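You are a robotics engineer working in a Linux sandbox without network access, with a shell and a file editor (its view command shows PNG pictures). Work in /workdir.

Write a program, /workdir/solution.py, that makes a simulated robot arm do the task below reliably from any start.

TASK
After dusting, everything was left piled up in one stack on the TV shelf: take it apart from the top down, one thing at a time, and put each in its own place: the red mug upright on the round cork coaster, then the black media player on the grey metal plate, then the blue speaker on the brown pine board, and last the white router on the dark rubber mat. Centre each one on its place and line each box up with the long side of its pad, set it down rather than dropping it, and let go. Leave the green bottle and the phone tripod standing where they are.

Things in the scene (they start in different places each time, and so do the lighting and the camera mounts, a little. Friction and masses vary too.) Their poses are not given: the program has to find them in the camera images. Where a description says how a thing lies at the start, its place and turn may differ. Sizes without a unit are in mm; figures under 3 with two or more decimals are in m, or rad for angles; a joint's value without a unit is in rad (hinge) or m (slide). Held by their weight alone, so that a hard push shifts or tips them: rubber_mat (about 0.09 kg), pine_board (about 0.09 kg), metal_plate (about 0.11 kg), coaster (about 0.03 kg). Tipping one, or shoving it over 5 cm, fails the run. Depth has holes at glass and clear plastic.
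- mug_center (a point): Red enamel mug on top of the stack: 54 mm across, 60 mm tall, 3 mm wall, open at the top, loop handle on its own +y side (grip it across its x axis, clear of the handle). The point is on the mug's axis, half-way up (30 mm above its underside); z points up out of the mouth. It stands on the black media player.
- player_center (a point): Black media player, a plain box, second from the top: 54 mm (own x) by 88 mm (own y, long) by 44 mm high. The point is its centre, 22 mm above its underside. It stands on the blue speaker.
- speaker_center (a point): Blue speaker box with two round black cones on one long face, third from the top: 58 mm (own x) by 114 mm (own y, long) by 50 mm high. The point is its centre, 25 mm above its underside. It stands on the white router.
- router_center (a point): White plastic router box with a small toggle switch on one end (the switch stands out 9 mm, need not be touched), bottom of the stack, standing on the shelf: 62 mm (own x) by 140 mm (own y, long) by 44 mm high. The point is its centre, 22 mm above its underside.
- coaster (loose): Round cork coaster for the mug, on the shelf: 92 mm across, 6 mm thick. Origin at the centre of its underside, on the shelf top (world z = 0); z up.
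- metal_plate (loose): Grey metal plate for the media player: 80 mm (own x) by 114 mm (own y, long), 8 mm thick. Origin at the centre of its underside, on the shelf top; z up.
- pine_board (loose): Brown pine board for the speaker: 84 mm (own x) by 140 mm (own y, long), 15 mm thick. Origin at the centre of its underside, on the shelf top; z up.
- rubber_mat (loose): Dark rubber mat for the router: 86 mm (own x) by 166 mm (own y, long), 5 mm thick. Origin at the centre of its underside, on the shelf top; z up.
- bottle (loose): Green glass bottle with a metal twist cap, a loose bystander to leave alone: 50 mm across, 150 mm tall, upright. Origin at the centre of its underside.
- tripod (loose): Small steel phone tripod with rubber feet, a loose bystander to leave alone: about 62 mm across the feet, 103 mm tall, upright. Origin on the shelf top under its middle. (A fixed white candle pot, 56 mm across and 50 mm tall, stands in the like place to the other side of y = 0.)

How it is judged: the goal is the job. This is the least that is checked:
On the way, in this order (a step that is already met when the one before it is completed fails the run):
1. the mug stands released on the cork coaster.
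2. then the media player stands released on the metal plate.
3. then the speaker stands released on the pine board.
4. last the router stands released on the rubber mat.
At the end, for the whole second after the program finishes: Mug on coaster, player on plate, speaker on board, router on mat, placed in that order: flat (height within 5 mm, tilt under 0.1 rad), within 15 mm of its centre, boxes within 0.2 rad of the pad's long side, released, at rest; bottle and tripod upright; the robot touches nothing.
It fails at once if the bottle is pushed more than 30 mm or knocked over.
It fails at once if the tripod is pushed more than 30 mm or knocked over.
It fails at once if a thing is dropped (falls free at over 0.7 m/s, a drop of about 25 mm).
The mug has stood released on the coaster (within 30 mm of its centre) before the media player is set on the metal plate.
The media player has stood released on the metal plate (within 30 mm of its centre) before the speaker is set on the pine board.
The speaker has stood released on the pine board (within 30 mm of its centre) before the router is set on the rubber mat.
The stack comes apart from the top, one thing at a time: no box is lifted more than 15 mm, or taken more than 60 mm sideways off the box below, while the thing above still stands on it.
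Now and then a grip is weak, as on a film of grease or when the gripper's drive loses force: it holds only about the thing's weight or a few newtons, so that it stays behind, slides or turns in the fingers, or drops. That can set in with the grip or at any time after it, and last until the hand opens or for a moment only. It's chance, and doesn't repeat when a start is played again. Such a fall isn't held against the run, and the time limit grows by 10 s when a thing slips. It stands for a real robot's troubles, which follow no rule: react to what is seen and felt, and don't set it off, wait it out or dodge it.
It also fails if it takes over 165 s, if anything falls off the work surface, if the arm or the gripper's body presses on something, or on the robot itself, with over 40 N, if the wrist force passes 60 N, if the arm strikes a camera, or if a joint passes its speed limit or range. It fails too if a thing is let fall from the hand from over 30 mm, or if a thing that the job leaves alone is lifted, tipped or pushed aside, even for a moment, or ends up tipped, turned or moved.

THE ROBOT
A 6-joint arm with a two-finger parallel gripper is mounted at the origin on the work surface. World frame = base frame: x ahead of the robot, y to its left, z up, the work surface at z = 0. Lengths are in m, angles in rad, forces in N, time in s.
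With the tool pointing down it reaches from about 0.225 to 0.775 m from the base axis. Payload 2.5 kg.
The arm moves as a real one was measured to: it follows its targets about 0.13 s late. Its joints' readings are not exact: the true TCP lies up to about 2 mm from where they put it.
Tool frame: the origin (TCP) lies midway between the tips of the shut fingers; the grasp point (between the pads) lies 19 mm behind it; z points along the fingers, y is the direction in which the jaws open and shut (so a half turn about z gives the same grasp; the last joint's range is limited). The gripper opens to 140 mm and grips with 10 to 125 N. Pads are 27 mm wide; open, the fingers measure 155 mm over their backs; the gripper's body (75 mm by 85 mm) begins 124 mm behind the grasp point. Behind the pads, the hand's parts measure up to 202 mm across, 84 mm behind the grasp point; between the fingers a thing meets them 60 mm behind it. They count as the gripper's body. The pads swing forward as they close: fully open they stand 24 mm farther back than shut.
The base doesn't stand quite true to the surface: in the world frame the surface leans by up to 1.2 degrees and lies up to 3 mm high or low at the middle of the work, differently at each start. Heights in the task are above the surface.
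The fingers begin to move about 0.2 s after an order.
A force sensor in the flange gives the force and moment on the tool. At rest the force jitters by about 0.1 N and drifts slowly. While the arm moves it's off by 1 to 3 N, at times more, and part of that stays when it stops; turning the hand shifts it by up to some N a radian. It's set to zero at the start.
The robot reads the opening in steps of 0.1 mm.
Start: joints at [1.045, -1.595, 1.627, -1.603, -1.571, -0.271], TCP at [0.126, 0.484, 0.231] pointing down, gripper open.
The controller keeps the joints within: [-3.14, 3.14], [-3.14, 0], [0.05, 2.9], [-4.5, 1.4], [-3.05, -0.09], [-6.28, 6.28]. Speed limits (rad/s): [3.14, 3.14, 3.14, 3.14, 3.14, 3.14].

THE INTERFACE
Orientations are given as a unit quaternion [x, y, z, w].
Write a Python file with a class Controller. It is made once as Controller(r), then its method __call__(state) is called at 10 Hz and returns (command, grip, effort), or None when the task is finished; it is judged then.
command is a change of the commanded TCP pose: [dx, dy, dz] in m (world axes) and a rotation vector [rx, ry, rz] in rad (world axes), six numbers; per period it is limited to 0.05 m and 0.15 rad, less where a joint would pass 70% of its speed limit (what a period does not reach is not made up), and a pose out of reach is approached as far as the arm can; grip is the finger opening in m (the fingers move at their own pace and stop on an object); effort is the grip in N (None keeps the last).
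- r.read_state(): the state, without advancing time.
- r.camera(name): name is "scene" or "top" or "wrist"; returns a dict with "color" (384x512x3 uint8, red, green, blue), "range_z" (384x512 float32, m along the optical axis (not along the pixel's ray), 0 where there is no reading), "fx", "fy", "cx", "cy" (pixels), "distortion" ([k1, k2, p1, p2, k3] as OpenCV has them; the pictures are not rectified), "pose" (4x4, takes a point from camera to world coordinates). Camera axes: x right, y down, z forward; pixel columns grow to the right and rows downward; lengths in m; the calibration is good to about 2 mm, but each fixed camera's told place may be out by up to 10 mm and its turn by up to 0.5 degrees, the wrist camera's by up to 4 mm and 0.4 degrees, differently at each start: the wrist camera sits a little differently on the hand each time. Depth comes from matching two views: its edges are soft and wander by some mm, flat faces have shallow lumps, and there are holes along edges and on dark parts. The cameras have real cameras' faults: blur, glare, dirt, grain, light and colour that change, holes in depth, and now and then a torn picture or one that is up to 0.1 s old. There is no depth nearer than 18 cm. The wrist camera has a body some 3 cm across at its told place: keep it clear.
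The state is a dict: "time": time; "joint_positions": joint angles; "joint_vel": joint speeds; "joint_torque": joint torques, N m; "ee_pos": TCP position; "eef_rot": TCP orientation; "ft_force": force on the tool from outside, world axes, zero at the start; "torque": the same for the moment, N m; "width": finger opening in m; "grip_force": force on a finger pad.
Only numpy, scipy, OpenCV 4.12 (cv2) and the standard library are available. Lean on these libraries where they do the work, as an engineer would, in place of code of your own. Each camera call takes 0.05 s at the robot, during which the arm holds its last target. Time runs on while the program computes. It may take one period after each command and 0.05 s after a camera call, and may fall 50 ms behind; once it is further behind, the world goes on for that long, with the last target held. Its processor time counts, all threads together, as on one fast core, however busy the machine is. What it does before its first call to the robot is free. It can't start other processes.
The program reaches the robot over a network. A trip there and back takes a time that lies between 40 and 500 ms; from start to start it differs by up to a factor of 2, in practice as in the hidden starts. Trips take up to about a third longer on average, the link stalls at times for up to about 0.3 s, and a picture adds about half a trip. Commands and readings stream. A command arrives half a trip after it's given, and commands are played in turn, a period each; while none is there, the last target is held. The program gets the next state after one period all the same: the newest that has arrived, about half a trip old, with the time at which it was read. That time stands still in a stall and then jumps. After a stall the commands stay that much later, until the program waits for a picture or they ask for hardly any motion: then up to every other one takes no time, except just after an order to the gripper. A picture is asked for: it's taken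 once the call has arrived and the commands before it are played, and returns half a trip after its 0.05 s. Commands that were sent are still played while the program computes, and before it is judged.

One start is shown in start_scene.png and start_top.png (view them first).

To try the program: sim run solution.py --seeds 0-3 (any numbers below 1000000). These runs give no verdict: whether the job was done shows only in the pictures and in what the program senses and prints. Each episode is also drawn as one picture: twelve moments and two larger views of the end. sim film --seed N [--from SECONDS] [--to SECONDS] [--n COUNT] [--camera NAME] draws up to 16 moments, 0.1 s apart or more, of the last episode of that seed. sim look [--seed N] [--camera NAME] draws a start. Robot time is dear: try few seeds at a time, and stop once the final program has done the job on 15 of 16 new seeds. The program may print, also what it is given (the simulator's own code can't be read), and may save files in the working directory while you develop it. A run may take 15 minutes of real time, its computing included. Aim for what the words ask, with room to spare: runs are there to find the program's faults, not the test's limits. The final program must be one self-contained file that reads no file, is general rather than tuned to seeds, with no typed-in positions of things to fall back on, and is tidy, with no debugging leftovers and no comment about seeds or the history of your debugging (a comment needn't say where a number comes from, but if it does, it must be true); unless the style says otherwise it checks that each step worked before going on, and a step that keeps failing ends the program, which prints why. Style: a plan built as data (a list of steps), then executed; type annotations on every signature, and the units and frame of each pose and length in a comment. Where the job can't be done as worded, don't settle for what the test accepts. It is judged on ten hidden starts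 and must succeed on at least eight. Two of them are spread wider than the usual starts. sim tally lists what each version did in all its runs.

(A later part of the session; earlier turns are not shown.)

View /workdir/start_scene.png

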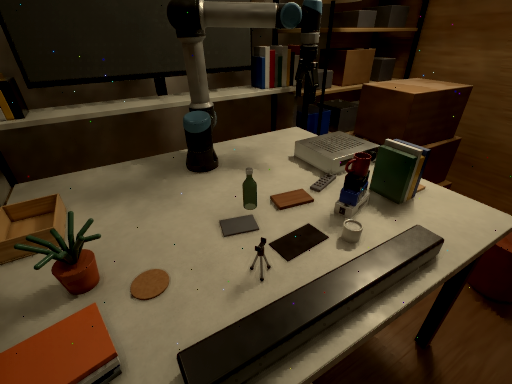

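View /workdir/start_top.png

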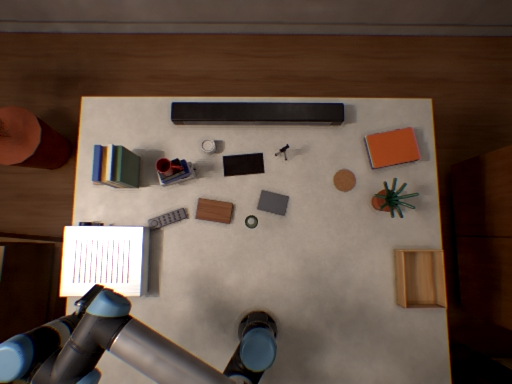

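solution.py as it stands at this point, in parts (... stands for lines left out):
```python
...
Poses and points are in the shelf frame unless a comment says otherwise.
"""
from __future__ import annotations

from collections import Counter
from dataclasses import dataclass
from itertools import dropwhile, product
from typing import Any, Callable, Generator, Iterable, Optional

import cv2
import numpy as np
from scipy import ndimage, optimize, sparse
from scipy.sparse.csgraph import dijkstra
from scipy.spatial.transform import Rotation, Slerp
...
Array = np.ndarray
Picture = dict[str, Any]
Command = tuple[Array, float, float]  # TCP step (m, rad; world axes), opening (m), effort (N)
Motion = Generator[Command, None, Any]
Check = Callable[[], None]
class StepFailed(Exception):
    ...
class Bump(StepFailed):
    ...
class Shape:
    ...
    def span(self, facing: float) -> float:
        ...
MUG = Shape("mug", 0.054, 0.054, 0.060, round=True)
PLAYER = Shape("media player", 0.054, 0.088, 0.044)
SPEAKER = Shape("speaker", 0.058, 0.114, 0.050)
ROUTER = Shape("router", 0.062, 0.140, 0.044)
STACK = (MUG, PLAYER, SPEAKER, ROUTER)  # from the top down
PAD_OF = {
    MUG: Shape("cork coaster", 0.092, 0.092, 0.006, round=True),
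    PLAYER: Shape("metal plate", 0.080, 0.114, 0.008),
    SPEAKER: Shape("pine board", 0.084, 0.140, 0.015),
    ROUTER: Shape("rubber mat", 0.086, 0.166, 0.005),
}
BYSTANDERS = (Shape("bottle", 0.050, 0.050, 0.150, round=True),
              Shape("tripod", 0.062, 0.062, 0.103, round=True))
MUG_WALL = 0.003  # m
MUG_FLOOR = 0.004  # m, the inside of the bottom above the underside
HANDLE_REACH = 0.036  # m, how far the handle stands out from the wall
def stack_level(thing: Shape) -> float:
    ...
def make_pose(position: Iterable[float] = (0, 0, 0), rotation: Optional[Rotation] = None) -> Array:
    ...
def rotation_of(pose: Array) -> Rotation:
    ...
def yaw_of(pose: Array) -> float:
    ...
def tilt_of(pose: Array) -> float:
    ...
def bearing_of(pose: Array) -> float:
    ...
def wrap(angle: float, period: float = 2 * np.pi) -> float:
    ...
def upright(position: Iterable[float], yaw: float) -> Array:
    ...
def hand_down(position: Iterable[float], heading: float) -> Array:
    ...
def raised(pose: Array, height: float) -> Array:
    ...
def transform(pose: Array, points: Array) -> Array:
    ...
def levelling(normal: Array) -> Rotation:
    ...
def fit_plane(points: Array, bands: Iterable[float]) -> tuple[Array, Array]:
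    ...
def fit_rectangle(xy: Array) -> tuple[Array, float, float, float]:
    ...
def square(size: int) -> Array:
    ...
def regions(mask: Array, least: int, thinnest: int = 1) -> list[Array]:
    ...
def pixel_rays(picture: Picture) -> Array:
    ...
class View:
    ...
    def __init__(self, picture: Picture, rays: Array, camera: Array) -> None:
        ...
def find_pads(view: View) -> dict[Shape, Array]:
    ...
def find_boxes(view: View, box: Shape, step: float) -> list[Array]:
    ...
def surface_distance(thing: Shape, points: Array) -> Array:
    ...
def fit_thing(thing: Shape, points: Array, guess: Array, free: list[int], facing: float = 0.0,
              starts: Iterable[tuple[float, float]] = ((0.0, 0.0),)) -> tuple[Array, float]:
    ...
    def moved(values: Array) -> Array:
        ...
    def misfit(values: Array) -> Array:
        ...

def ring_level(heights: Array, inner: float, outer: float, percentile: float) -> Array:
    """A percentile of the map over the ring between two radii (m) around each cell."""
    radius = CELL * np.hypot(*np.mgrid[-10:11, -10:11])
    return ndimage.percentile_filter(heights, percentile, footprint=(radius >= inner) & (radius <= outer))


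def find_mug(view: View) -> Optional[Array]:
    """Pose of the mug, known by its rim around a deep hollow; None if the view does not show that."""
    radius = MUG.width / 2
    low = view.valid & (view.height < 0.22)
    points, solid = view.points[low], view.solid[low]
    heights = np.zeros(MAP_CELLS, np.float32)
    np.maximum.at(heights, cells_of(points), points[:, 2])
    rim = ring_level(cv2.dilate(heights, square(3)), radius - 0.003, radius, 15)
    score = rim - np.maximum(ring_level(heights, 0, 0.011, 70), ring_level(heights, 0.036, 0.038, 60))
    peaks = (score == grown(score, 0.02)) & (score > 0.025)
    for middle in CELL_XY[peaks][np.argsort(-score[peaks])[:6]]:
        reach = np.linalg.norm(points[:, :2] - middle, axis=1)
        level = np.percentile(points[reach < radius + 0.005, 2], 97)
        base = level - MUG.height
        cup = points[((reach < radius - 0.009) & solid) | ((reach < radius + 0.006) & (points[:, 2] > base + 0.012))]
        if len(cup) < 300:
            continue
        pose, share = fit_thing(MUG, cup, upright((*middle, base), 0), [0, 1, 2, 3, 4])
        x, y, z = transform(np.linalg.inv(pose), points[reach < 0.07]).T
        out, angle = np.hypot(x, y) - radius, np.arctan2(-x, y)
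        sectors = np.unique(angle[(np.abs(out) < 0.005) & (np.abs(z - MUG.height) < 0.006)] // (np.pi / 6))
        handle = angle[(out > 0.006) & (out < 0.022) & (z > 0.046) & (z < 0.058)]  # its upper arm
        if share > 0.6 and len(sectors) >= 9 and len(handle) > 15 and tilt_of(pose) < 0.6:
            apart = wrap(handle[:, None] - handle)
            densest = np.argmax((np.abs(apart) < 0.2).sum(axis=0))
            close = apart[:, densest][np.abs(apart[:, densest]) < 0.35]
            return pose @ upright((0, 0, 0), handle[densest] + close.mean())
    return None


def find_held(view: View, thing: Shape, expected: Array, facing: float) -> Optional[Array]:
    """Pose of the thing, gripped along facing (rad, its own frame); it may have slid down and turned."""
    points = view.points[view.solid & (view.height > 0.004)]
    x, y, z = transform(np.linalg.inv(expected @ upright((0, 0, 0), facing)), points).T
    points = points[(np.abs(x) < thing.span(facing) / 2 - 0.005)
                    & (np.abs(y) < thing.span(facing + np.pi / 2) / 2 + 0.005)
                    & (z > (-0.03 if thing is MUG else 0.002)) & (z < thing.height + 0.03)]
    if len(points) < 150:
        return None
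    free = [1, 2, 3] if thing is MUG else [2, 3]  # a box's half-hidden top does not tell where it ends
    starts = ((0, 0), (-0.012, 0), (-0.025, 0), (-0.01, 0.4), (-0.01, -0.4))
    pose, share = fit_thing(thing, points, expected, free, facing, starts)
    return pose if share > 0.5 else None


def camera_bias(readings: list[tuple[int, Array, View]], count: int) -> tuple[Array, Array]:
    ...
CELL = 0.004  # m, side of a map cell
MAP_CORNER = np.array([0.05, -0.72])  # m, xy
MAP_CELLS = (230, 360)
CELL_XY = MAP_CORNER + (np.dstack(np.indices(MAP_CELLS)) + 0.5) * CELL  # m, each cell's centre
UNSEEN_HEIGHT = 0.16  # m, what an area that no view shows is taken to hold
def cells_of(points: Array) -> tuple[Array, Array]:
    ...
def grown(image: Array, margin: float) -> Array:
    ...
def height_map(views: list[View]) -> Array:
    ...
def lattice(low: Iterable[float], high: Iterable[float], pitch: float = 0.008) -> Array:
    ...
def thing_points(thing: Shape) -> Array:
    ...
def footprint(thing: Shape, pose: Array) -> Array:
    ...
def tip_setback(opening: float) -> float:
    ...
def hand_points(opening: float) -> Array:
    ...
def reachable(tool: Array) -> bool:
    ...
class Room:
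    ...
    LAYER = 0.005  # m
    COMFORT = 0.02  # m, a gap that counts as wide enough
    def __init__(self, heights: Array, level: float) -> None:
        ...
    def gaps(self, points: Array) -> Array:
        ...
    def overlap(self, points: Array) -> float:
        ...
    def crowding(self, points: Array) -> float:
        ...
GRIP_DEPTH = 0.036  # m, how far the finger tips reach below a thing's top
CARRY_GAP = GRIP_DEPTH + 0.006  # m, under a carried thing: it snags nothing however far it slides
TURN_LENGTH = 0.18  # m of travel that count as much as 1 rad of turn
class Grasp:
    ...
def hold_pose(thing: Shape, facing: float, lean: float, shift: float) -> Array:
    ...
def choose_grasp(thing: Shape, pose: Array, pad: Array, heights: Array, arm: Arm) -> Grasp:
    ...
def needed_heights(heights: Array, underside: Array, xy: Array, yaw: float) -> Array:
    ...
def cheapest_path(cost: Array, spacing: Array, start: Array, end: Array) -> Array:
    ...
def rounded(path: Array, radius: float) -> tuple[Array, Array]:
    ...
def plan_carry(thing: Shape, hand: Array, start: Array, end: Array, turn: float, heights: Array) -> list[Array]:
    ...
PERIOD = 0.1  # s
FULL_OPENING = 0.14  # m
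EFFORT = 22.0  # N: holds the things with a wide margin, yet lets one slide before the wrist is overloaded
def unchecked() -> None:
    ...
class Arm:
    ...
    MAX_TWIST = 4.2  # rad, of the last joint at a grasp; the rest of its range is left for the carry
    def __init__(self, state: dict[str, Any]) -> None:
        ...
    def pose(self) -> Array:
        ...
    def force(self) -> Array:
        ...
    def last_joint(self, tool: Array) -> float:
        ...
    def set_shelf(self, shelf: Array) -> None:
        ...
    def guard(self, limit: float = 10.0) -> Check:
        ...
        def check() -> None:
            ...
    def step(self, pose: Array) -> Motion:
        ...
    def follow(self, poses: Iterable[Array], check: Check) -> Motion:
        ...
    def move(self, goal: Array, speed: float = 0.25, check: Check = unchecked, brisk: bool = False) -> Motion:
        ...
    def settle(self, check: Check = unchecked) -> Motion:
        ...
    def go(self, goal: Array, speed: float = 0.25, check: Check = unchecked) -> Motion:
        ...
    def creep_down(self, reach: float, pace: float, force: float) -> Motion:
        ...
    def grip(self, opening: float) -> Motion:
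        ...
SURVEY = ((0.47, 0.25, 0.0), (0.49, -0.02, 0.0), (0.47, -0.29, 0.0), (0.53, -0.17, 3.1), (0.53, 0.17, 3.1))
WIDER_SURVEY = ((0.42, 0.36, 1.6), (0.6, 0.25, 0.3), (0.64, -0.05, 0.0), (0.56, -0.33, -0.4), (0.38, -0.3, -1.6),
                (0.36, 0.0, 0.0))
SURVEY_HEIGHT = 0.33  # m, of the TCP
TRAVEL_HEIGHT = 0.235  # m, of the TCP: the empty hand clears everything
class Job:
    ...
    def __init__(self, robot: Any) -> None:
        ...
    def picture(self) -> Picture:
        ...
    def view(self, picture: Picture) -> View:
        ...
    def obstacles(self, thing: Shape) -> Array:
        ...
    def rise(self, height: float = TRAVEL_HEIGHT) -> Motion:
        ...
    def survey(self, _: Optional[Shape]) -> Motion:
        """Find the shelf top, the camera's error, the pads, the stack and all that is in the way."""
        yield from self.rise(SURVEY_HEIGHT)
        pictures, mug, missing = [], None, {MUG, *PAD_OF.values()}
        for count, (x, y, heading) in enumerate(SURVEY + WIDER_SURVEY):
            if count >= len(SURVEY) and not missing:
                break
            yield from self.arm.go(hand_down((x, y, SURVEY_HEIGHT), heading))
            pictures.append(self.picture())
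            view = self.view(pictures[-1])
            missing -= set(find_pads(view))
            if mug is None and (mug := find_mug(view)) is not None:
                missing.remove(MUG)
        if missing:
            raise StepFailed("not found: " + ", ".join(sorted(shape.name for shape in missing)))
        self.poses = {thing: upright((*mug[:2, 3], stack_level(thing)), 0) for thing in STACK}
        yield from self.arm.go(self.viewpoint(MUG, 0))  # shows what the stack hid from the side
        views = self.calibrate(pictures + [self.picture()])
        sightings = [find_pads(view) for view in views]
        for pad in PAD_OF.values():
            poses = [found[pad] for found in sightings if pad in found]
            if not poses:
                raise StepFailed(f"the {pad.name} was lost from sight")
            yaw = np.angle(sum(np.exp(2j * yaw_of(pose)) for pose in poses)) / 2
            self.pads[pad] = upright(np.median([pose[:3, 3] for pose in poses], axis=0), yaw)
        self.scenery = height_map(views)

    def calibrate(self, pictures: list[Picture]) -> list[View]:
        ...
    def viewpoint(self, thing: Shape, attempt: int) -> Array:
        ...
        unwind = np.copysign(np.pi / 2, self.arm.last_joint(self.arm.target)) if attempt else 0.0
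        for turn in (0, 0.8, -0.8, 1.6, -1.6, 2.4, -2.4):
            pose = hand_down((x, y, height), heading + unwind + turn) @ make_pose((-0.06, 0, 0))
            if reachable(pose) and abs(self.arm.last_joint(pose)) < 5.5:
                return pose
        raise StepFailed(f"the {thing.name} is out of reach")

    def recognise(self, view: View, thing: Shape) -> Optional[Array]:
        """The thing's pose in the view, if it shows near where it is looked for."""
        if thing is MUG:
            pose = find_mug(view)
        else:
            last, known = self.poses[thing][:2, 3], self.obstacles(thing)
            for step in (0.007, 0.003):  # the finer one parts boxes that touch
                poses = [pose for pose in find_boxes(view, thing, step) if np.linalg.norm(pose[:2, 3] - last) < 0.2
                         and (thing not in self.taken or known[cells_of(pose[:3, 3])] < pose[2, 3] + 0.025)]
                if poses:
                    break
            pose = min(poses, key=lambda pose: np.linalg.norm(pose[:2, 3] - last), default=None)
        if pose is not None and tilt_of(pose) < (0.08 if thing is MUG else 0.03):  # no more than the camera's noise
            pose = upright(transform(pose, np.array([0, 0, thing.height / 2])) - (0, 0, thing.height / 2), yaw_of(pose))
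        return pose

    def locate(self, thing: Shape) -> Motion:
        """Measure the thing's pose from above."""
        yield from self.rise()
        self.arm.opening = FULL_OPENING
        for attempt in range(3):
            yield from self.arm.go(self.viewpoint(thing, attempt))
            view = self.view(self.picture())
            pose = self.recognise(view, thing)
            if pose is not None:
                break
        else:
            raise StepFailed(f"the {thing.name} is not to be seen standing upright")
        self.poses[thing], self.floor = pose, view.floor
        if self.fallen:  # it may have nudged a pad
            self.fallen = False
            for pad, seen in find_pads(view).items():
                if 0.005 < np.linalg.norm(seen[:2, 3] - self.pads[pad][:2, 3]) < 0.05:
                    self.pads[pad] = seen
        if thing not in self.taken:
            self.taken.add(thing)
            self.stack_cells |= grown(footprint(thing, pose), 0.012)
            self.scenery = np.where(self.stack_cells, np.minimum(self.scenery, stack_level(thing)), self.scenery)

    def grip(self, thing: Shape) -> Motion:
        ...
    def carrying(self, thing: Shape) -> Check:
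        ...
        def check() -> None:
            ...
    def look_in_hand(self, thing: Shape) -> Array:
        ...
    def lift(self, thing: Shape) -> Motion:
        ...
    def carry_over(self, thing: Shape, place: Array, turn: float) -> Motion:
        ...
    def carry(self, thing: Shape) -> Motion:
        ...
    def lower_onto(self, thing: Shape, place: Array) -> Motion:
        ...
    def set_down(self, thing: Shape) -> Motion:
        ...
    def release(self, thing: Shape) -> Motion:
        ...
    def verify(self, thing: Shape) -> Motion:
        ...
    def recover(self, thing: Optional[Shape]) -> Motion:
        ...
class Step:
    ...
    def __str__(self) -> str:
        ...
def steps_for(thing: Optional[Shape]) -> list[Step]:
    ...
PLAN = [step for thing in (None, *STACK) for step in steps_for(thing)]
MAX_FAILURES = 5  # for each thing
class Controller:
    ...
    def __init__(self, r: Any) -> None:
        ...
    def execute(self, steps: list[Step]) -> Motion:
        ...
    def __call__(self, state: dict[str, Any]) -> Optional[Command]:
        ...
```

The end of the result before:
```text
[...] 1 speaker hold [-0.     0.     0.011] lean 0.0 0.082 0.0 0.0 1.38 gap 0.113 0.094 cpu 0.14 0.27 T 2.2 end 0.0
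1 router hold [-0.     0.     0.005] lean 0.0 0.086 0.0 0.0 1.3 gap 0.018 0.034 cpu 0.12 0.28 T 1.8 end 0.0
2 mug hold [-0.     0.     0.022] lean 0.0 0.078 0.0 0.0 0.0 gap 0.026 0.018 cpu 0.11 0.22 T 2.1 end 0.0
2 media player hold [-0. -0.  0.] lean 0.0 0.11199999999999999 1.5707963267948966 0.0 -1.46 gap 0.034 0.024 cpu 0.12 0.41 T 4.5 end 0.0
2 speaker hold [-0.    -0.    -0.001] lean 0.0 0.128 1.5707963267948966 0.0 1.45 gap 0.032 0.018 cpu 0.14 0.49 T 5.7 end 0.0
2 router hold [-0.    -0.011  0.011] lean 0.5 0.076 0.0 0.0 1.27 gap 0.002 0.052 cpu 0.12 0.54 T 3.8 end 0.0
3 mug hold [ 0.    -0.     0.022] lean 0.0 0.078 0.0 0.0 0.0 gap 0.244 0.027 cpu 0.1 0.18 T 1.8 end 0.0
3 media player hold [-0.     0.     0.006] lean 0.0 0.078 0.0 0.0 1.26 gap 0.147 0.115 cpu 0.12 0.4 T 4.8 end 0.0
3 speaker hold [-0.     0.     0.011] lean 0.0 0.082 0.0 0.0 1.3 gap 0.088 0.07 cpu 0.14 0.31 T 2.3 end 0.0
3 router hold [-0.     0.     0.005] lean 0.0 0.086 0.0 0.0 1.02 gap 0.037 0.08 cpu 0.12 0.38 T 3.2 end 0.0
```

```bash
cd /workdir; cat > inject2.py <<'E'

_B2 = Controller
class Controller(_B2):
    def __init__(s, r):
        super().__init__(r); s.done = set(); s.left = 0
    def __call__(s, st):
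        out = super().__call__(st)
        if out is None: return out
        j = s.job; k = len(j.taken)
        if j.hold is not None and k not in s.done and out[0][2] < -0.001:
            e = (j.arm.target @ np.linalg.inv(j.hold))[:3,3] - j.grasp.goal[:3,3]
            if np.linalg.norm(e[:2]) < .002 and e[2] < 0.036: s.done.add(k); s.left = 1; s.w = st['width'] + 0.002; print('   INJECT', round(st['time'],1), e.round(3))
        if s.left: s.left -= 1; return out[0], s.w, out[2]
        return out
E
cat solution.py logtail.py inject2.py > devj.py; sim run devj.py --seeds 3;  (cat solution.py logtail.py; echo "WINDOW=(1.7,2.1)"; cat inject.py) > devi.py; sim run devi.py --seeds 20 | grep -v "touch True"
```

```text
seed 3: stopped at 25.59 s: the force at the wrist passed 60 N (25.59 s, 0.48 s of it while the program computed)
  peaks (forces smoothed over 0.04 s; joint_speed as a share of its limit): {'wrist_N': 60.28, 'joint_speed': 0.43}
  printed:
       [15.7] mug at [ 0.538 -0.377  0.138] tilt 0.00 lean 0.00 y 0.000 open 0.078 facing 0.0 blocked 0.000 turn 0.00 gaps 0.026 0.016
       INJECT 25.0 [0.    0.    0.032]
seed 3 drawn, picture: /workdir/pics/film_19_3.png
1 run
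seed 20: ran (108.05 s, 2.02 s of it while the program computed)
  peaks (forces smoothed over 0.04 s; joint_speed as a share of its limit): {'wrist_N': 8.84, 'joint_speed': 0.48}
  printed:
       [13.7] mug at [0.462 0.06  0.138] tilt 0.00 lean 0.00 y 0.000 open 0.078 facing 0.0 blocked 0.000 turn 0.00 gaps 0.408 0.058
       INJECT 20.9 [0.39  0.127 0.136]
    21.6 s: carry (mug) failed: the mug slipped out of the fingers
       [24.5] mug at [0.378 0.149 0.   ] tilt 0.00 lean 0.00 y 0.000 open 0.078 facing 0.0 blocked 0.000 turn 0.00 gaps 0.018 0.056
    the mug is 0.0032 m off the centre of the cork coaster, 0.000 rad askew
       [37.3] media player at [0.46  0.059 0.094] tilt 0.00 lean 0.00 y 0.000 open 0.078 facing 0.0 blocked 0.000 turn 0.90 gaps 0.116 0.080
       INJECT 43.0 [ 0.52  -0.017  0.09 ]
    43.7 s: carry (media player) failed: the media player slipped out of the fingers
       [46.4] media player at [ 0.53  -0.064  0.002] tilt 0.06 lean 0.25 y -0.005 open 0.078 facing 0.0 blocked 0.000 turn 0.84 gaps 0.020 0.082
    the media player is 0.0008 m off the centre of the metal plate, 0.011 rad askew
       [60.4] speaker at [0.459 0.058 0.044] tilt 0.00 lean 0.00 y 0.000 open 0.082 facing 0.0 blocked 0.000 turn 0.47 gaps 0.120 0.056
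       INJECT 66.5 [0.504 0.003 0.093]
    67.2 s: carry (speaker) failed: the speaker slipped out of the fingers
       [70.0] speaker at [ 0.522 -0.029  0.003] tilt 0.05 lean 0.00 y 0.000 open 0.082 facing 0.0 blocked 0.000 turn 0.42 gaps 0.012 0.056
    the speaker is 0.0016 m off the centre of the pine board, 0.007 rad askew
       [85.5] router at [0.457 0.055 0.   ] tilt 0.00 lean 0.00 y 0.000 open 0.086 facing 0.0 blocked 0.000 turn 0.95 gaps 0.055 0.094
       INJECT 91.7 [0.502 0.035 0.052]
    92.4 s: carry (router) failed: the router slipped out of the fingers
       [95.2] router at [ 0.5   -0.003  0.   ] tilt 0.00 lean 0.00 y -0.000 open 0.086 facing 0.0 blocked 0.000 turn 0.19 gaps 0.011 0.094
    the router is 0.0015 m off the centre of the rubber mat, 0.004 rad askew
    Done: everything stands in its place
    saved /workdir/data/r17_2297.pkl
seed 20 drawn, picture: /workdir/pics/film_20_20.png
1 run
```

```bash
cd /workdir; cat > push.py <<'E'

def _push(job, thing):
    global EFFORT
    arm = job.arm
    for first, then in ((22., 10.), (12., 12.)):
        EFFORT = first
        yield from arm.grip(job.grasp.opening); yield from arm.move(raised(job.poses[thing] @ job.grasp.hold, job.floor + .008)); yield from arm.settle()
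        yield from arm.grip(0.0); yield from arm.wait(.3); g1 = arm.state['grip_force']
        EFFORT = then; yield from arm.wait(.7); g2 = arm.state['grip_force']; F = []
        for k in range(14):
            yield from arm.step(raised(arm.target, -.0003)); F.append(round(arm.force()[2]))
            if F[-1] > 36: yield from arm.step(raised(arm.target, .001)); break
        for k in range(3): yield from arm.step(raised(arm.target, -.003 if F[-1] <= 36 and k == 0 else 0)); F.append(round(arm.force()[2]))
        yield from arm.wait(.1); F.append(round(arm.force()[2]))
        print(thing.name, first, then, round(g1,1), round(g2,1), round(arm.state['grip_force'],1), F)
    yield from arm.grip(job.grasp.opening); yield from job.rise()
PLAN = [Step(Job.survey), Step(Job.locate, MUG), Step(Job.grip, MUG), Step(_push, MUG)] + steps_for(MUG) + [Step(Job.locate, PLAYER), Step(Job.grip, PLAYER), Step(_push, PLAYER)]
E
cat solution.py push.py > devp.py; sim run devp.py --seeds 3;  sim run devp.py --seeds 14
```

```text
seed 3: stopped at 22.57 s: the program stopped with an error, or used up its computing time (22.57 s, 0.36 s of it while the program computed)
  peaks (forces smoothed over 0.04 s; joint_speed as a share of its limit): {'wrist_N': 4.74, 'joint_speed': 0.44}
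  printed:
    Traceback (most recent call last):
      File "/workdir/devp.py", line 1077, in __call__
        return next(self.run, None)
      File "/workdir/devp.py", line 1059, in execute
        yield from step.action(self.job, step.thing)
      File "/workdir/devp.py", line 1085, in _push
        yield from arm.grip(0.0); yield from arm.wait(.3); g1 = arm.state['grip_force']
                                             ^^^^^^^^
    AttributeError: 'Arm' object has no attribute 'wait'
seed 3 drawn, picture: /workdir/pics/film_21_3.png
1 run
seed 14: stopped at 20.17 s: the program stopped with an error, or used up its computing time (20.17 s, 0.26 s of it while the program computed)
  peaks (forces smoothed over 0.04 s; joint_speed as a share of its limit): {'wrist_N': 4.64, 'joint_speed': 0.42}
  printed:
    Traceback (most recent call last):
      File "/workdir/devp.py", line 1077, in __call__
        return next(self.run, None)
      File "/workdir/devp.py", line 1059, in execute
        yield from step.action(self.job, step.thing)
      File "/workdir/devp.py", line 1085, in _push
        yield from arm.grip(0.0); yield from arm.wait(.3); g1 = arm.state['grip_force']
                                             ^^^^^^^^
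    AttributeError: 'Arm' object has no attribute 'wait'
seed 14 drawn, picture: /workdir/pics/film_22_14.png
1 run
```

```bash
cd /workdir; cat >> push.py <<'E'
def _wait(s, t):
    for _ in range(round(t*10)): yield from s.step(s.target)
Arm.wait = _wait
E
cat solution.py push.py > devp.py; sim run devp.py --seeds 3
```

```text
seed 3: stopped at 25.22 s: the force at the wrist passed 60 N (25.22 s, 0.3 s of it while the program computed)
  peaks (forces smoothed over 0.04 s; joint_speed as a share of its limit): {'wrist_N': 60.09, 'joint_speed': 0.45}
seed 3 drawn, picture: /workdir/pics/film_23_3.png
1 run
```

```bash
cd /workdir; cat > push.py <<'E'

def _push(job, thing):
    global EFFORT
    arm = job.arm
    for first, then in ((10., 10.), (22., 10.)):
        EFFORT = first
        yield from arm.grip(job.grasp.opening); yield from arm.go(raised(job.poses[thing] @ job.grasp.hold, job.floor + .008))
        yield from arm.grip(0.0); yield from arm.wait(.2); g1 = arm.state['grip_force']
        EFFORT = then; yield from arm.wait(.6); g2 = arm.state['grip_force']; F = []
        for k in range(26):
            yield from arm.step(raised(arm.target, -.00022)); F.append((round(arm.force()[2]), round(arm.state['grip_force'])))
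            if F[-1][0] > 34: yield from arm.step(raised(arm.target, .001)); break
        print(thing.name, first, then, round(g1,1), round(g2,1), F)
    EFFORT = 22.
    yield from arm.grip(job.grasp.opening); yield from job.rise()
PLAN = [Step(Job.survey), Step(Job.locate, MUG), Step(Job.grip, MUG), Step(_push, MUG)] + steps_for(MUG) + [Step(Job.locate, PLAYER), Step(Job.grip, PLAYER), Step(_push, PLAYER)]
def _wait(s, t):
    for _ in range(round(t*10)): yield from s.step(s.target)
Arm.wait = _wait
E
cat solution.py push.py > devp.py; sim run devp.py --seeds 3
```

```text
seed 3: ran (61.43 s, 0.57 s of it while the program computed)
  peaks (forces smoothed over 0.04 s; joint_speed as a share of its limit): {'wrist_N': 39.96, 'joint_speed': 0.43}
  printed:
    mug 10.0 10.0 11.2 11.2 [(0, 11), (2, 11), (3, 11), (6, 12), (8, 12), (10, 12), (12, 12), (14, 12), (16, 12), (15, 12), (19, 13), (20, 13), (23, 13), (23, 13), (24, 13), (27, 13), (25, 13), (25, 13), (24, 13), (24, 13), (24, 13), (24, 13), (24, 13), (24, 13), (25, 13), (24, 13)]
    mug 22.0 10.0 11.3 5.7 [(0, 6), (0, 6), (0, 6), (0, 6), (0, 6), (0, 6), (0, 6), (0, 6), (0, 6), (0, 6), (0, 6), (0, 6), (0, 6), (0, 6), (0, 6), (0, 6), (0, 6), (1, 6), (1, 6), (1, 6), (1, 6), (0, 6), (0, 6), (1, 6), (1, 6), (1, 6)]
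    the mug is 0.0019 m off the centre of the cork coaster, 0.000 rad askew
    media player 10.0 10.0 9.1 7.8 [(-1, 8), (0, 8), (0, 8), (0, 8), (0, 8), (1, 8), (0, 8), (0, 8), (0, 8), (0, 8), (0, 8), (1, 8), (0, 8), (0, 8), (0, 8), (0, 8), (0, 8), (0, 8), (1, 8), (1, 8), (1, 8), (1, 8), (1, 8), (1, 8), (1, 8), (1, 8)]
    media player 22.0 10.0 25.4 25.4 [(1, 25), (3, 25), (5, 26), (7, 26), (10, 26), (12, 26), (14, 26), (17, 27), (18, 27), (21, 27), (24, 27), (25, 27), (27, 27), (29, 28), (31, 28), (32, 28), (34, 28), (37, 28)]
    Done: everything stands in its place
seed 3 drawn, picture: /workdir/pics/film_24_3.png
1 run
```

```bash
cd /workdir; sed -i 's/^EFFORT = 22.0  # N.*/EFFORT = 13.0  # N: holds several times a thing'"'"'s weight, yet lets it slide before the wrist is overloaded/' solution.py; grep -n "^EFFORT" solution.py; cat solution.py logtail.py inject2.py > devj.py; sim run devj.py --seeds 3,14
```

```text
607:EFFORT = 13.0  # N: holds several times a thing's weight, yet lets it slide before the wrist is overloaded
seed 3: ran (127.49 s, 1.52 s of it while the program computed)
  peaks (forces smoothed over 0.04 s; joint_speed as a share of its limit): {'wrist_N': 44.56, 'joint_speed': 0.62}
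  printed:
    20.5 s: locate (mug) failed: the mug is not to be seen standing upright
       [21.6] mug at [ 0.538 -0.378  0.138] tilt 0.00 lean 0.00 y 0.000 open 0.078 facing 0.0 blocked 0.000 turn 0.00 gaps 0.022 0.018
       INJECT 29.1 [ 0.   -0.    0.03]
       held mug (array([-0.    ,  0.0043, -0.0093]), 0.008)
       touch True after 2.7 mm 1.2 s
    the mug is 0.0060 m off the centre of the cork coaster, 0.000 rad askew
       [35.8] media player at [ 0.531 -0.378  0.094] tilt 0.00 lean 0.00 y -0.000 open 0.112 facing 1.6 blocked 0.000 turn -1.53 gaps 0.026 0.024
       INJECT 46.6 [0.    0.    0.032]
       held media player (array([-0.0003, -0.    , -0.0139]), 0.012)
       touch True after 2.6 mm 1.1 s
    the media player is 0.0042 m off the centre of the metal plate, 0.040 rad askew
       [53.9] speaker at [ 0.533 -0.378  0.044] tilt 0.00 lean 0.00 y 0.000 open 0.138 facing 1.6 blocked 0.000 turn 1.41 gaps 0.027 0.014
       INJECT 67.2 [0.   0.   0.03]
       held speaker (array([ 0.0008,  0.    , -0.0147]), 0.024)
       touch True after 2.6 mm 1.1 s
    the speaker is 0.0008 m off the centre of the pine board, 0.000 rad askew
       [75.6] router at [ 0.532 -0.377  0.   ] tilt 0.00 lean 0.50 y -0.011 open 0.076 facing 0.0 blocked 0.144 turn 1.22 gaps -0.002 0.054
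       creep False after 147.9 mm 35.6 s
       INJECT 121.0 [ 0.   -0.    0.03]
       held router (array([ 0.    ,  0.0001, -0.0095]), 0.004)
       touch True after 2.3 mm 1.0 s
    the router is 0.0025 m off the centre of the rubber mat, 0.007 rad askew
    Done: everything stands in its place
    saved /workdir/data/r19_8040.pkl
seed 14: ran (73.25 s, 1.1 s of it while the program computed)
  peaks (forces smoothed over 0.04 s; joint_speed as a share of its limit): {'wrist_N': 42.04, 'joint_speed': 0.43}
  printed:
       [14.5] mug at [ 0.618 -0.229  0.138] tilt 0.00 lean 0.00 y -0.000 open 0.078 facing 0.0 blocked 0.000 turn 0.00 gaps 0.204 0.078
       INJECT 22.2 [ 0.    -0.     0.032]
       held mug (array([-0.    ,  0.0058, -0.0131]), 0.019)
       touch True after 2.2 mm 1.0 s
    the mug is 0.0031 m off the centre of the cork coaster, 0.000 rad askew
       [28.1] media player at [ 0.616 -0.234  0.094] tilt 0.00 lean 0.00 y 0.000 open 0.078 facing 0.0 blocked 0.000 turn 0.18 gaps 0.143 0.034
       INJECT 35.7 [0.    0.    0.032]
       held media player (array([ 0.    ,  0.0001, -0.0193]), 0.006)
       touch True after 2.3 mm 1.0 s
    the media player is 0.0026 m off the centre of the metal plate, 0.004 rad askew
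       [42.0] speaker at [ 0.617 -0.236  0.044] tilt 0.00 lean 0.00 y 0.000 open 0.082 facing 0.0 blocked 0.000 turn -0.24 gaps 0.098 0.063
       INJECT 51.2 [0.    0.    0.032]
       held speaker (array([ 0.    ,  0.0002, -0.0178]), 0.007)
       touch True after 2.2 mm 0.9 s
    the speaker is 0.0006 m off the centre of the pine board, 0.033 rad askew
       [57.4] router at [ 0.618 -0.236  0.   ] tilt 0.00 lean 0.00 y -0.000 open 0.086 facing 0.0 blocked 0.000 turn 0.05 gaps 0.066 0.082
       INJECT 67.4 [0.   0.   0.03]
       held router (array([ 0.    , -0.0001, -0.015 ]), 0.003)
       touch True after 2.3 mm 0.9 s
    the router is 0.0024 m off the centre of the rubber mat, 0.010 rad askew
    Done: everything stands in its place
    saved /workdir/data/r18_8041.pkl
seed 3 drawn, picture: /workdir/pics/film_26_3.png
seed 14 drawn, picture: /workdir/pics/film_26_14.png
2 run
```

```bash
cd /workdir; sed -i 's/^EFFORT = 13.0/EFFORT = 12.0/' solution.py; cat > off7.py <<'E'
import pickle,sys,glob,time
src=open('solution.py').read()
if len(sys.argv)>1: src=src.replace("        if share > 0.6 and len(sectors)",'''        print("    DBG", middle, score[cells_of(middle)], round(level,3), pose[:3,3].round(3), round(share,2), len(sectors), len(handle), round(tilt_of(pose),2))\n        if share > 0.6 and len(sectors)''')
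open('dbg.py','w').write(src)
from dbg import *
for f in sorted(glob.glob('data/r*') if len(sys.argv)<2 else glob.glob(f'data/r{sys.argv[1]}_*')):
  d=pickle.load(open(f,'rb')); rays=pixel_rays(d['pics'][0]['c']); out=[]
  for i,p in enumerate(d['pics']):
    if p['st']['width']<.13: continue
    q=p['poses'].get('mug'); cam=transform(p['target'],np.array([.06,0,0]))
    if i>=5 and (q is None or np.linalg.norm(q[:2,3]-cam[:2])>.005): continue
    if i>=5 and q[2,3]<.05 and cam[2]>.33: continue
    v=View(p['c'],rays,np.linalg.inv(p['shelf'])@p['c']['pose']@p['mount']); m=find_mug(v)
    if len(sys.argv)>1: print(i,m is not None)
    out.append(('.' if m is None else 'x') if i<5 else f" {i}:"+('NONE' if m is None else f'{m[0,3]*1e3:.0f},{m[1,3]*1e3:.0f},{m[2,3]*1e3:.0f} t{tilt_of(m):.2f}'))
  print(f[5:9],''.join(out))
E
python3 off7.py 19; python3 off7.py
```

```text
    DBG [0.656 0.542] 0.17798464 0.201 [0.666 0.523 0.16 ] 0.7 3 338 0.59
0 False
    DBG [ 0.532 -0.374] 0.080983214 0.195 [ 0.528 -0.377  0.139] 0.95 9 57 0.04
1 True
    DBG [ 0.448 -0.546] 0.09995307 0.154 [ 0.46  -0.526  0.108] 0.85 3 3 0.86
    DBG [ 0.452 -0.47 ] 0.09229426 0.169 [ 0.456 -0.471  0.113] 0.72 2 2 0.55
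    DBG [ 0.436 -0.498] 0.08723314 0.171 [ 0.445 -0.499  0.114] 0.8 2 0 0.66
    DBG [ 0.436 -0.502] 0.08723314 0.171 [ 0.446 -0.499  0.113] 0.8 1 0 0.65
    DBG [ 0.52  -0.558] 0.085432775 0.17 [ 0.515 -0.544  0.114] 0.81 2 0 0.61
2 False
    DBG [ 0.532 -0.482] 0.13501997 0.17 [ 0.53  -0.48   0.112] 0.86 2 1 0.54
    DBG [ 0.536 -0.486] 0.13501997 0.169 [ 0.53  -0.479  0.112] 0.85 2 1 0.53
    DBG [ 0.536 -0.482] 0.13501997 0.17 [ 0.53  -0.479  0.112] 0.85 2 1 0.53
    DBG [ 0.44  -0.502] 0.13144197 0.167 [ 0.444 -0.495  0.11 ] 0.58 2 0 0.55
    DBG [ 0.536 -0.514] 0.12915927 0.153 [ 0.525 -0.504  0.099] 0.8 3 3 0.72
    DBG [ 0.516 -0.542] 0.108627476 0.159 [ 0.51  -0.535  0.101] 0.84 3 0 0.57
3 False
4 False
    DBG [ 0.484 -0.55 ] 0.12687391 0.171 [ 0.485 -0.547  0.114] 0.86 2 0 0.58
    DBG [ 0.436 -0.502] 0.117646314 0.172 [ 0.445 -0.499  0.114] 0.77 2 0 0.6
    DBG [ 0.54  -0.518] 0.11676167 0.155 [ 0.526 -0.511  0.102] 0.81 2 0 0.72
    DBG [ 0.54  -0.486] 0.10473346 0.171 [ 0.53  -0.482  0.114] 0.64 2 0 0.58
    DBG [ 0.48 -0.45] 0.096777506 0.155 [ 0.483 -0.472  0.105] 0.7 2 5 0.91
    DBG [ 0.452 -0.538] 0.07938566 0.155 [ 0.463 -0.524  0.103] 0.82 1 0 0.77
5 False
    DBG [ 0.56  -0.478] 0.134939 0.171 [ 0.544 -0.479  0.114] 0.6 2 0 0.56
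    DBG [ 0.556 -0.474] 0.134939 0.171 [ 0.544 -0.479  0.114] 0.61 2 0 0.56
    DBG [ 0.496 -0.546] 0.12754735 0.169 [ 0.497 -0.544  0.112] 0.88 3 0 0.59
    DBG [ 0.552 -0.514] 0.1272094 0.154 [ 0.539 -0.508  0.101] 0.82 2 0 0.71
    DBG [ 0.488 -0.438] 0.093298905 0.186 [ 0.486 -0.439  0.135] 0.85 3 43 0.47
    DBG [ 0.464 -0.534] 0.08054757 0.155 [ 0.476 -0.524  0.103] 0.81 3 1 0.75
6 False
    DBG [ 0.46  -0.462] 0.13741222 0.17 [ 0.467 -0.472  0.113] 0.63 2 0 0.6
    DBG [ 0.448 -0.502] 0.1337249 0.17 [ 0.457 -0.496  0.113] 0.78 2 0 0.59
    DBG [ 0.492 -0.446] 0.13147634 0.155 [ 0.496 -0.466  0.105] 0.7 2 2 0.86
    DBG [ 0.552 -0.518] 0.115723886 0.152 [ 0.535 -0.507  0.101] 0.66 2 0 0.79
    DBG [ 0.464 -0.542] 0.08721944 0.155 [ 0.475 -0.522  0.107] 0.9 2 0 0.89
    DBG [ 0.464 -0.538] 0.08721944 0.155 [ 0.476 -0.522  0.104] 0.87 2 1 0.83
7 False
    DBG [ 0.448 -0.498] 0.13497077 0.171 [ 0.457 -0.496  0.114] 0.78 1 0 0.61
    DBG [ 0.46  -0.466] 0.13057591 0.172 [ 0.467 -0.471  0.115] 0.72 2 1 0.57
    DBG [ 0.488 -0.438] 0.12575081 0.186 [ 0.487 -0.438  0.134] 0.55 3 25 0.45
    DBG [ 0.496 -0.554] 0.1229357 0.169 [ 0.495 -0.544  0.113] 0.84 2 0 0.57
    DBG [ 0.556 -0.518] 0.11200036 0.154 [ 0.536 -0.511  0.105] 0.71 2 0 0.85
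    DBG [ 0.528 -0.55 ] 0.09250834 0.169 [ 0.526 -0.54   0.114] 0.82 2 0 0.64
8 False
    DBG [ 0.488 -0.438] 0.13541758 0.185 [ 0.485 -0.436  0.138] 0.58 2 51 0.55
    DBG [ 0.448 -0.502] 0.13170123 0.17 [ 0.458 -0.498  0.112] 0.81 1 0 0.62
    DBG [ 0.46  -0.466] 0.12970565 0.171 [ 0.468 -0.472  0.113] 0.71 2 0 0.59
    DBG [ 0.552 -0.522] 0.11295961 0.154 [ 0.535 -0.509  0.104] 0.74 2 0 0.83
    DBG [ 0.492 -0.55 ] 0.07648694 0.169 [ 0.496 -0.544  0.113] 0.81 3 0 0.55
    DBG [ 0.54  -0.378] 0.054206043 0.198 [ 0.539 -0.379  0.138] 0.98 12 96 0.01
9 True
    DBG [ 0.496 -0.55 ] 0.11699492 0.156 [ 0.497 -0.538  0.101] 0.86 4 6 0.51
    DBG [ 0.532 -0.45 ] 0.11065873 0.171 [ 0.525 -0.454  0.115] 0.77 2 192 0.68
    DBG [ 0.528 -0.554] 0.1036456 0.157 [ 0.523 -0.544  0.116] 0.8 0 0 0.51
    DBG [ 0.472 -0.138] 0.050851006 0.065 [ 0.474 -0.137  0.006] 0.95 12 59 0.02
13 True
r19_ .x... 5:NONE 6:NONE 7:NONE 8:NONE 9:539,-379,138 t0.01 13:474,-137,6 t0.02
r10_ ..xx. 5:390,-181,137 t0.02 8:432,68,6 t0.04 9:432,67,6 t0.04 12:592,-182,5 t0.04 13:592,-182,5 t0.03 16:432,66,6 t0.05
r11_ .xxx. 5:618,-229,138 t0.02 8:440,-220,6 t0.01
r12_ xx..x 5:529,148,138 t0.01 8:546,-206,6 t0.03
r13_ xx..x 5:523,137,138 t0.03 6:529,148,138 t0.02 9:547,-206,6 t0.03
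r14_ xx..x 5:521,183,138 t0.02 6:532,177,138 t0.03 8:518,345,4 t0.18 11:561,388,6 t0.01
r15_ .xx.. 5:589,-161,138 t0.02 6:584,-165,138 t0.02 8:NONE 9:NONE 10:NONE 11:NONE 12:NONE 13:NONE 14:NONE 15:NONE 16:NONE 17:NONE 18:NONE 19:NONE
r16_ xx..x 5:555,132,138 t0.02 6:552,129,138 t0.02 8:471,13,0 t0.04 11:402,-226,6 t0.03
r17_ .x..x 5:368,459,25 t0.04 6:462,60,138 t0.02 8:378,150,0 t0.04 11:555,268,6 t0.04
r18_ .xxx. 5:613,-224,138 t0.02 6:618,-228,138 t0.03 10:440,-221,6 t0.03
r19_ .x... 5:NONE 6:NONE 7:NONE 8:NONE 9:539,-379,138 t0.01 13:474,-137,6 t0.02
r4_5 x...x 5:510,209,138 t0.01 9:363,264,7 t0.05
r5_7 xx..x 5:557,91,138 t0.01 8:506,-49,6 t0.02
r6_9 .x... 5:NONE 6:539,-377,138 t0.02 9:479,-134,6 t0.03
r7_1 xx..x 5:531,177,138 t0.02 8:564,391,6 t0.03
r8_1 .xx.. 5:687,-193,139 t0.01 8:460,-249,6 t0.01
r9_1 x.... 5:622,306,138 t0.02 8:470,160,6 t0.03
```

```bash
cd /workdir; python3 - <<'E'
s=open('solution.py').read()
def rep(a,b,n=1):
    global s
    assert s.count(a)==n,(a,s.count(a))
    s=s.replace(a,b)
def cut(a,b,new):
    global s
    i=s.index(a); j=s.index(b,i); s=s[:i]+new+s[j:]
cut('def find_mug(','def find_held','''def find_mugs(view: View) -> Iterator[Array]:
    """Poses at which the view shows a cup like the mug: a level rim around a hollow, and a handle."""
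    radius = MUG.width / 2
    low = view.valid & (view.height < 0.22)
    points, solid = view.points[low], view.solid[low]
    heights = np.zeros(MAP_CELLS, np.float32)
    np.maximum.at(heights, cells_of(points), points[:, 2])
    rim_low, rim_high = (ring_level(cv2.dilate(heights, square(3)), radius - 0.003, radius, p) for p in (15, 90))
    hollow = rim_low - np.maximum(ring_level(heights, 0, 0.011, 70), ring_level(heights, 0.036, 0.038, 60))
    score = np.minimum(hollow, 0.045) - (rim_high - rim_low)  # m
    for _ in range(6):
        if score.max() < 0.01:
            return
        middle = CELL_XY[np.unravel_index(score.argmax(), MAP_CELLS)]
        score[np.linalg.norm(CELL_XY - middle, axis=2) < 0.015] = 0
        reach = np.linalg.norm(points[:, :2] - middle, axis=1)
        base = np.percentile(points[reach < radius + 0.005, 2], 97) - MUG.height
        cup = points[((reach < radius - 0.009) & solid) | ((reach < radius + 0.006) & (points[:, 2] > base + 0.012))]
        if len(cup) < 300:
            continue
        pose, share = fit_thing(MUG, cup, upright((*middle, base), 0), [0, 1, 2, 3, 4])
        x, y, z = transform(np.linalg.inv(pose), points[reach < 0.07]).T
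        out, angle = np.hypot(x, y) - radius, np.arctan2(-x, y)
        sectors = np.unique(angle[(np.abs(out) < 0.005) & (np.abs(z - MUG.height) < 0.006)] // (np.pi / 6))
        inside = np.sum((out < 0) & (z > 0) & (z < 0.04))
        handle = angle[(out > 0.006) & (out < 0.022) & (z > 0.046) & (z < 0.058)]  # its upper arm
        if share > 0.7 and len(sectors) >= 9 and inside > 100 and len(handle) > 15 and tilt_of(pose) < 0.6:
            apart = wrap(handle[:, None] - handle)
            densest = np.argmax((np.abs(apart) < 0.2).sum(axis=0))
            close = apart[:, densest][np.abs(apart[:, densest]) < 0.35]
            yield pose @ upright((0, 0, 0), handle[densest] + close.mean())


''')
rep("Generator, Iterable, Optional","Generator, Iterable, Iterator, Optional")
rep('''            if mug is None and (mug := find_mug(view)) is not None:
                missing.remove(MUG)
''','''            if mug is None:
                mug = next((pose for pose in find_mugs(view) if abs(pose[2, 3] - stack_level(MUG)) < 0.012), None)
''')
rep('''        pictures, mug, missing = [], None, {MUG, *PAD_OF.values()}
''','''        pictures, mug, missing = [], None, set(PAD_OF.values())
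''')
rep("if count >= len(SURVEY) and not missing:","if count >= len(SURVEY) and not missing and mug is not None:")
rep('''        if missing:
            raise''','''        if mug is None:
            missing.add(MUG)
        if missing:
            raise''')
cut('    def recognise','    def locate','''    def recognise(self, view: View, thing: Shape) -> Optional[Array]:
        """The thing's pose in the view: near where it is looked for, and not inside something known."""
        last, known = self.poses[thing][:2, 3], self.obstacles(thing)
        # The finer step parts boxes that touch.
        poses = find_mugs(view) if thing is MUG else (p for step in (0.007, 0.003) for p in find_boxes(view, thing, step))
        for pose in poses:
            if thing in self.taken:
                fits = np.linalg.norm(pose[:2, 3] - last) < 0.25 and known[cells_of(pose[:3, 3])] < pose[2, 3] + 0.025
            else:
                fits = np.linalg.norm(pose[:2, 3] - last) < 0.12 and pose[2, 3] < stack_level(thing) + 0.012
            if not fits:
                continue
            if tilt_of(pose) > (0.08 if thing is MUG else 0.03):  # more than the camera's noise
                return pose
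            half = np.array([0, 0, thing.height / 2])
            return upright(transform(pose, half) - half, yaw_of(pose))
        return None

''')
open('solution.py','w').write(s)
E
sed -i 's/m=find_mug(v)/m=next(find_mugs(v),None)/' off7.py; python3 off7.py
```

```text
r10_ ..xx. 5:389,-181,137 t0.03 8:432,68,6 t0.04 9:432,67,6 t0.05 12:592,-182,5 t0.04 13:592,-182,5 t0.04 16:432,66,6 t0.05
r11_ .xx.. 5:618,-228,138 t0.03 8:440,-220,6 t0.01
r12_ xx..x 5:529,148,138 t0.01 8:547,-206,6 t0.03
r13_ xx.xx 5:524,137,138 t0.02 6:529,148,138 t0.02 9:547,-206,6 t0.03
r14_ xx..x 5:521,182,138 t0.01 6:531,177,138 t0.02 8:517,346,4 t0.16 11:561,388,6 t0.01
r15_ .xxx. 5:589,-161,138 t0.02 6:584,-165,138 t0.02 8:NONE 9:NONE 10:NONE 11:NONE 12:NONE 13:NONE 14:NONE 15:NONE 16:NONE 17:NONE 18:NONE 19:NONE
r16_ xx..x 5:555,132,138 t0.02 6:552,129,138 t0.02 8:471,13,0 t0.04 11:401,-226,6 t0.02
r17_ .x.xx 5:454,66,138 t0.02 6:462,61,138 t0.03 8:378,150,0 t0.03 11:555,268,6 t0.04
r18_ .xx.. 5:613,-224,138 t0.02 6:618,-228,138 t0.03 10:440,-222,6 t0.02
r19_ .xxx. 5:525,-378,138 t0.03 6:537,-377,138 t0.02 7:538,-377,138 t0.02 8:538,-378,138 t0.01 9:538,-378,138 t0.01 13:474,-137,6 t0.03
r4_5 x...x 5:510,208,138 t0.01 9:364,263,7 t0.03
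r5_7 xx.xx 5:557,91,138 t0.01 8:505,-49,6 t0.01
r6_9 ..x.. 5:538,-377,138 t0.01 6:540,-376,138 t0.03 9:479,-134,6 t0.03
r7_1 xx..x 5:531,177,138 t0.02 8:564,390,6 t0.03
r8_1 .xx.. 5:687,-193,139 t0.01 8:460,-250,6 t0.02
r9_1 x.... 5:622,306,138 t0.02 8:470,160,6 t0.03
```

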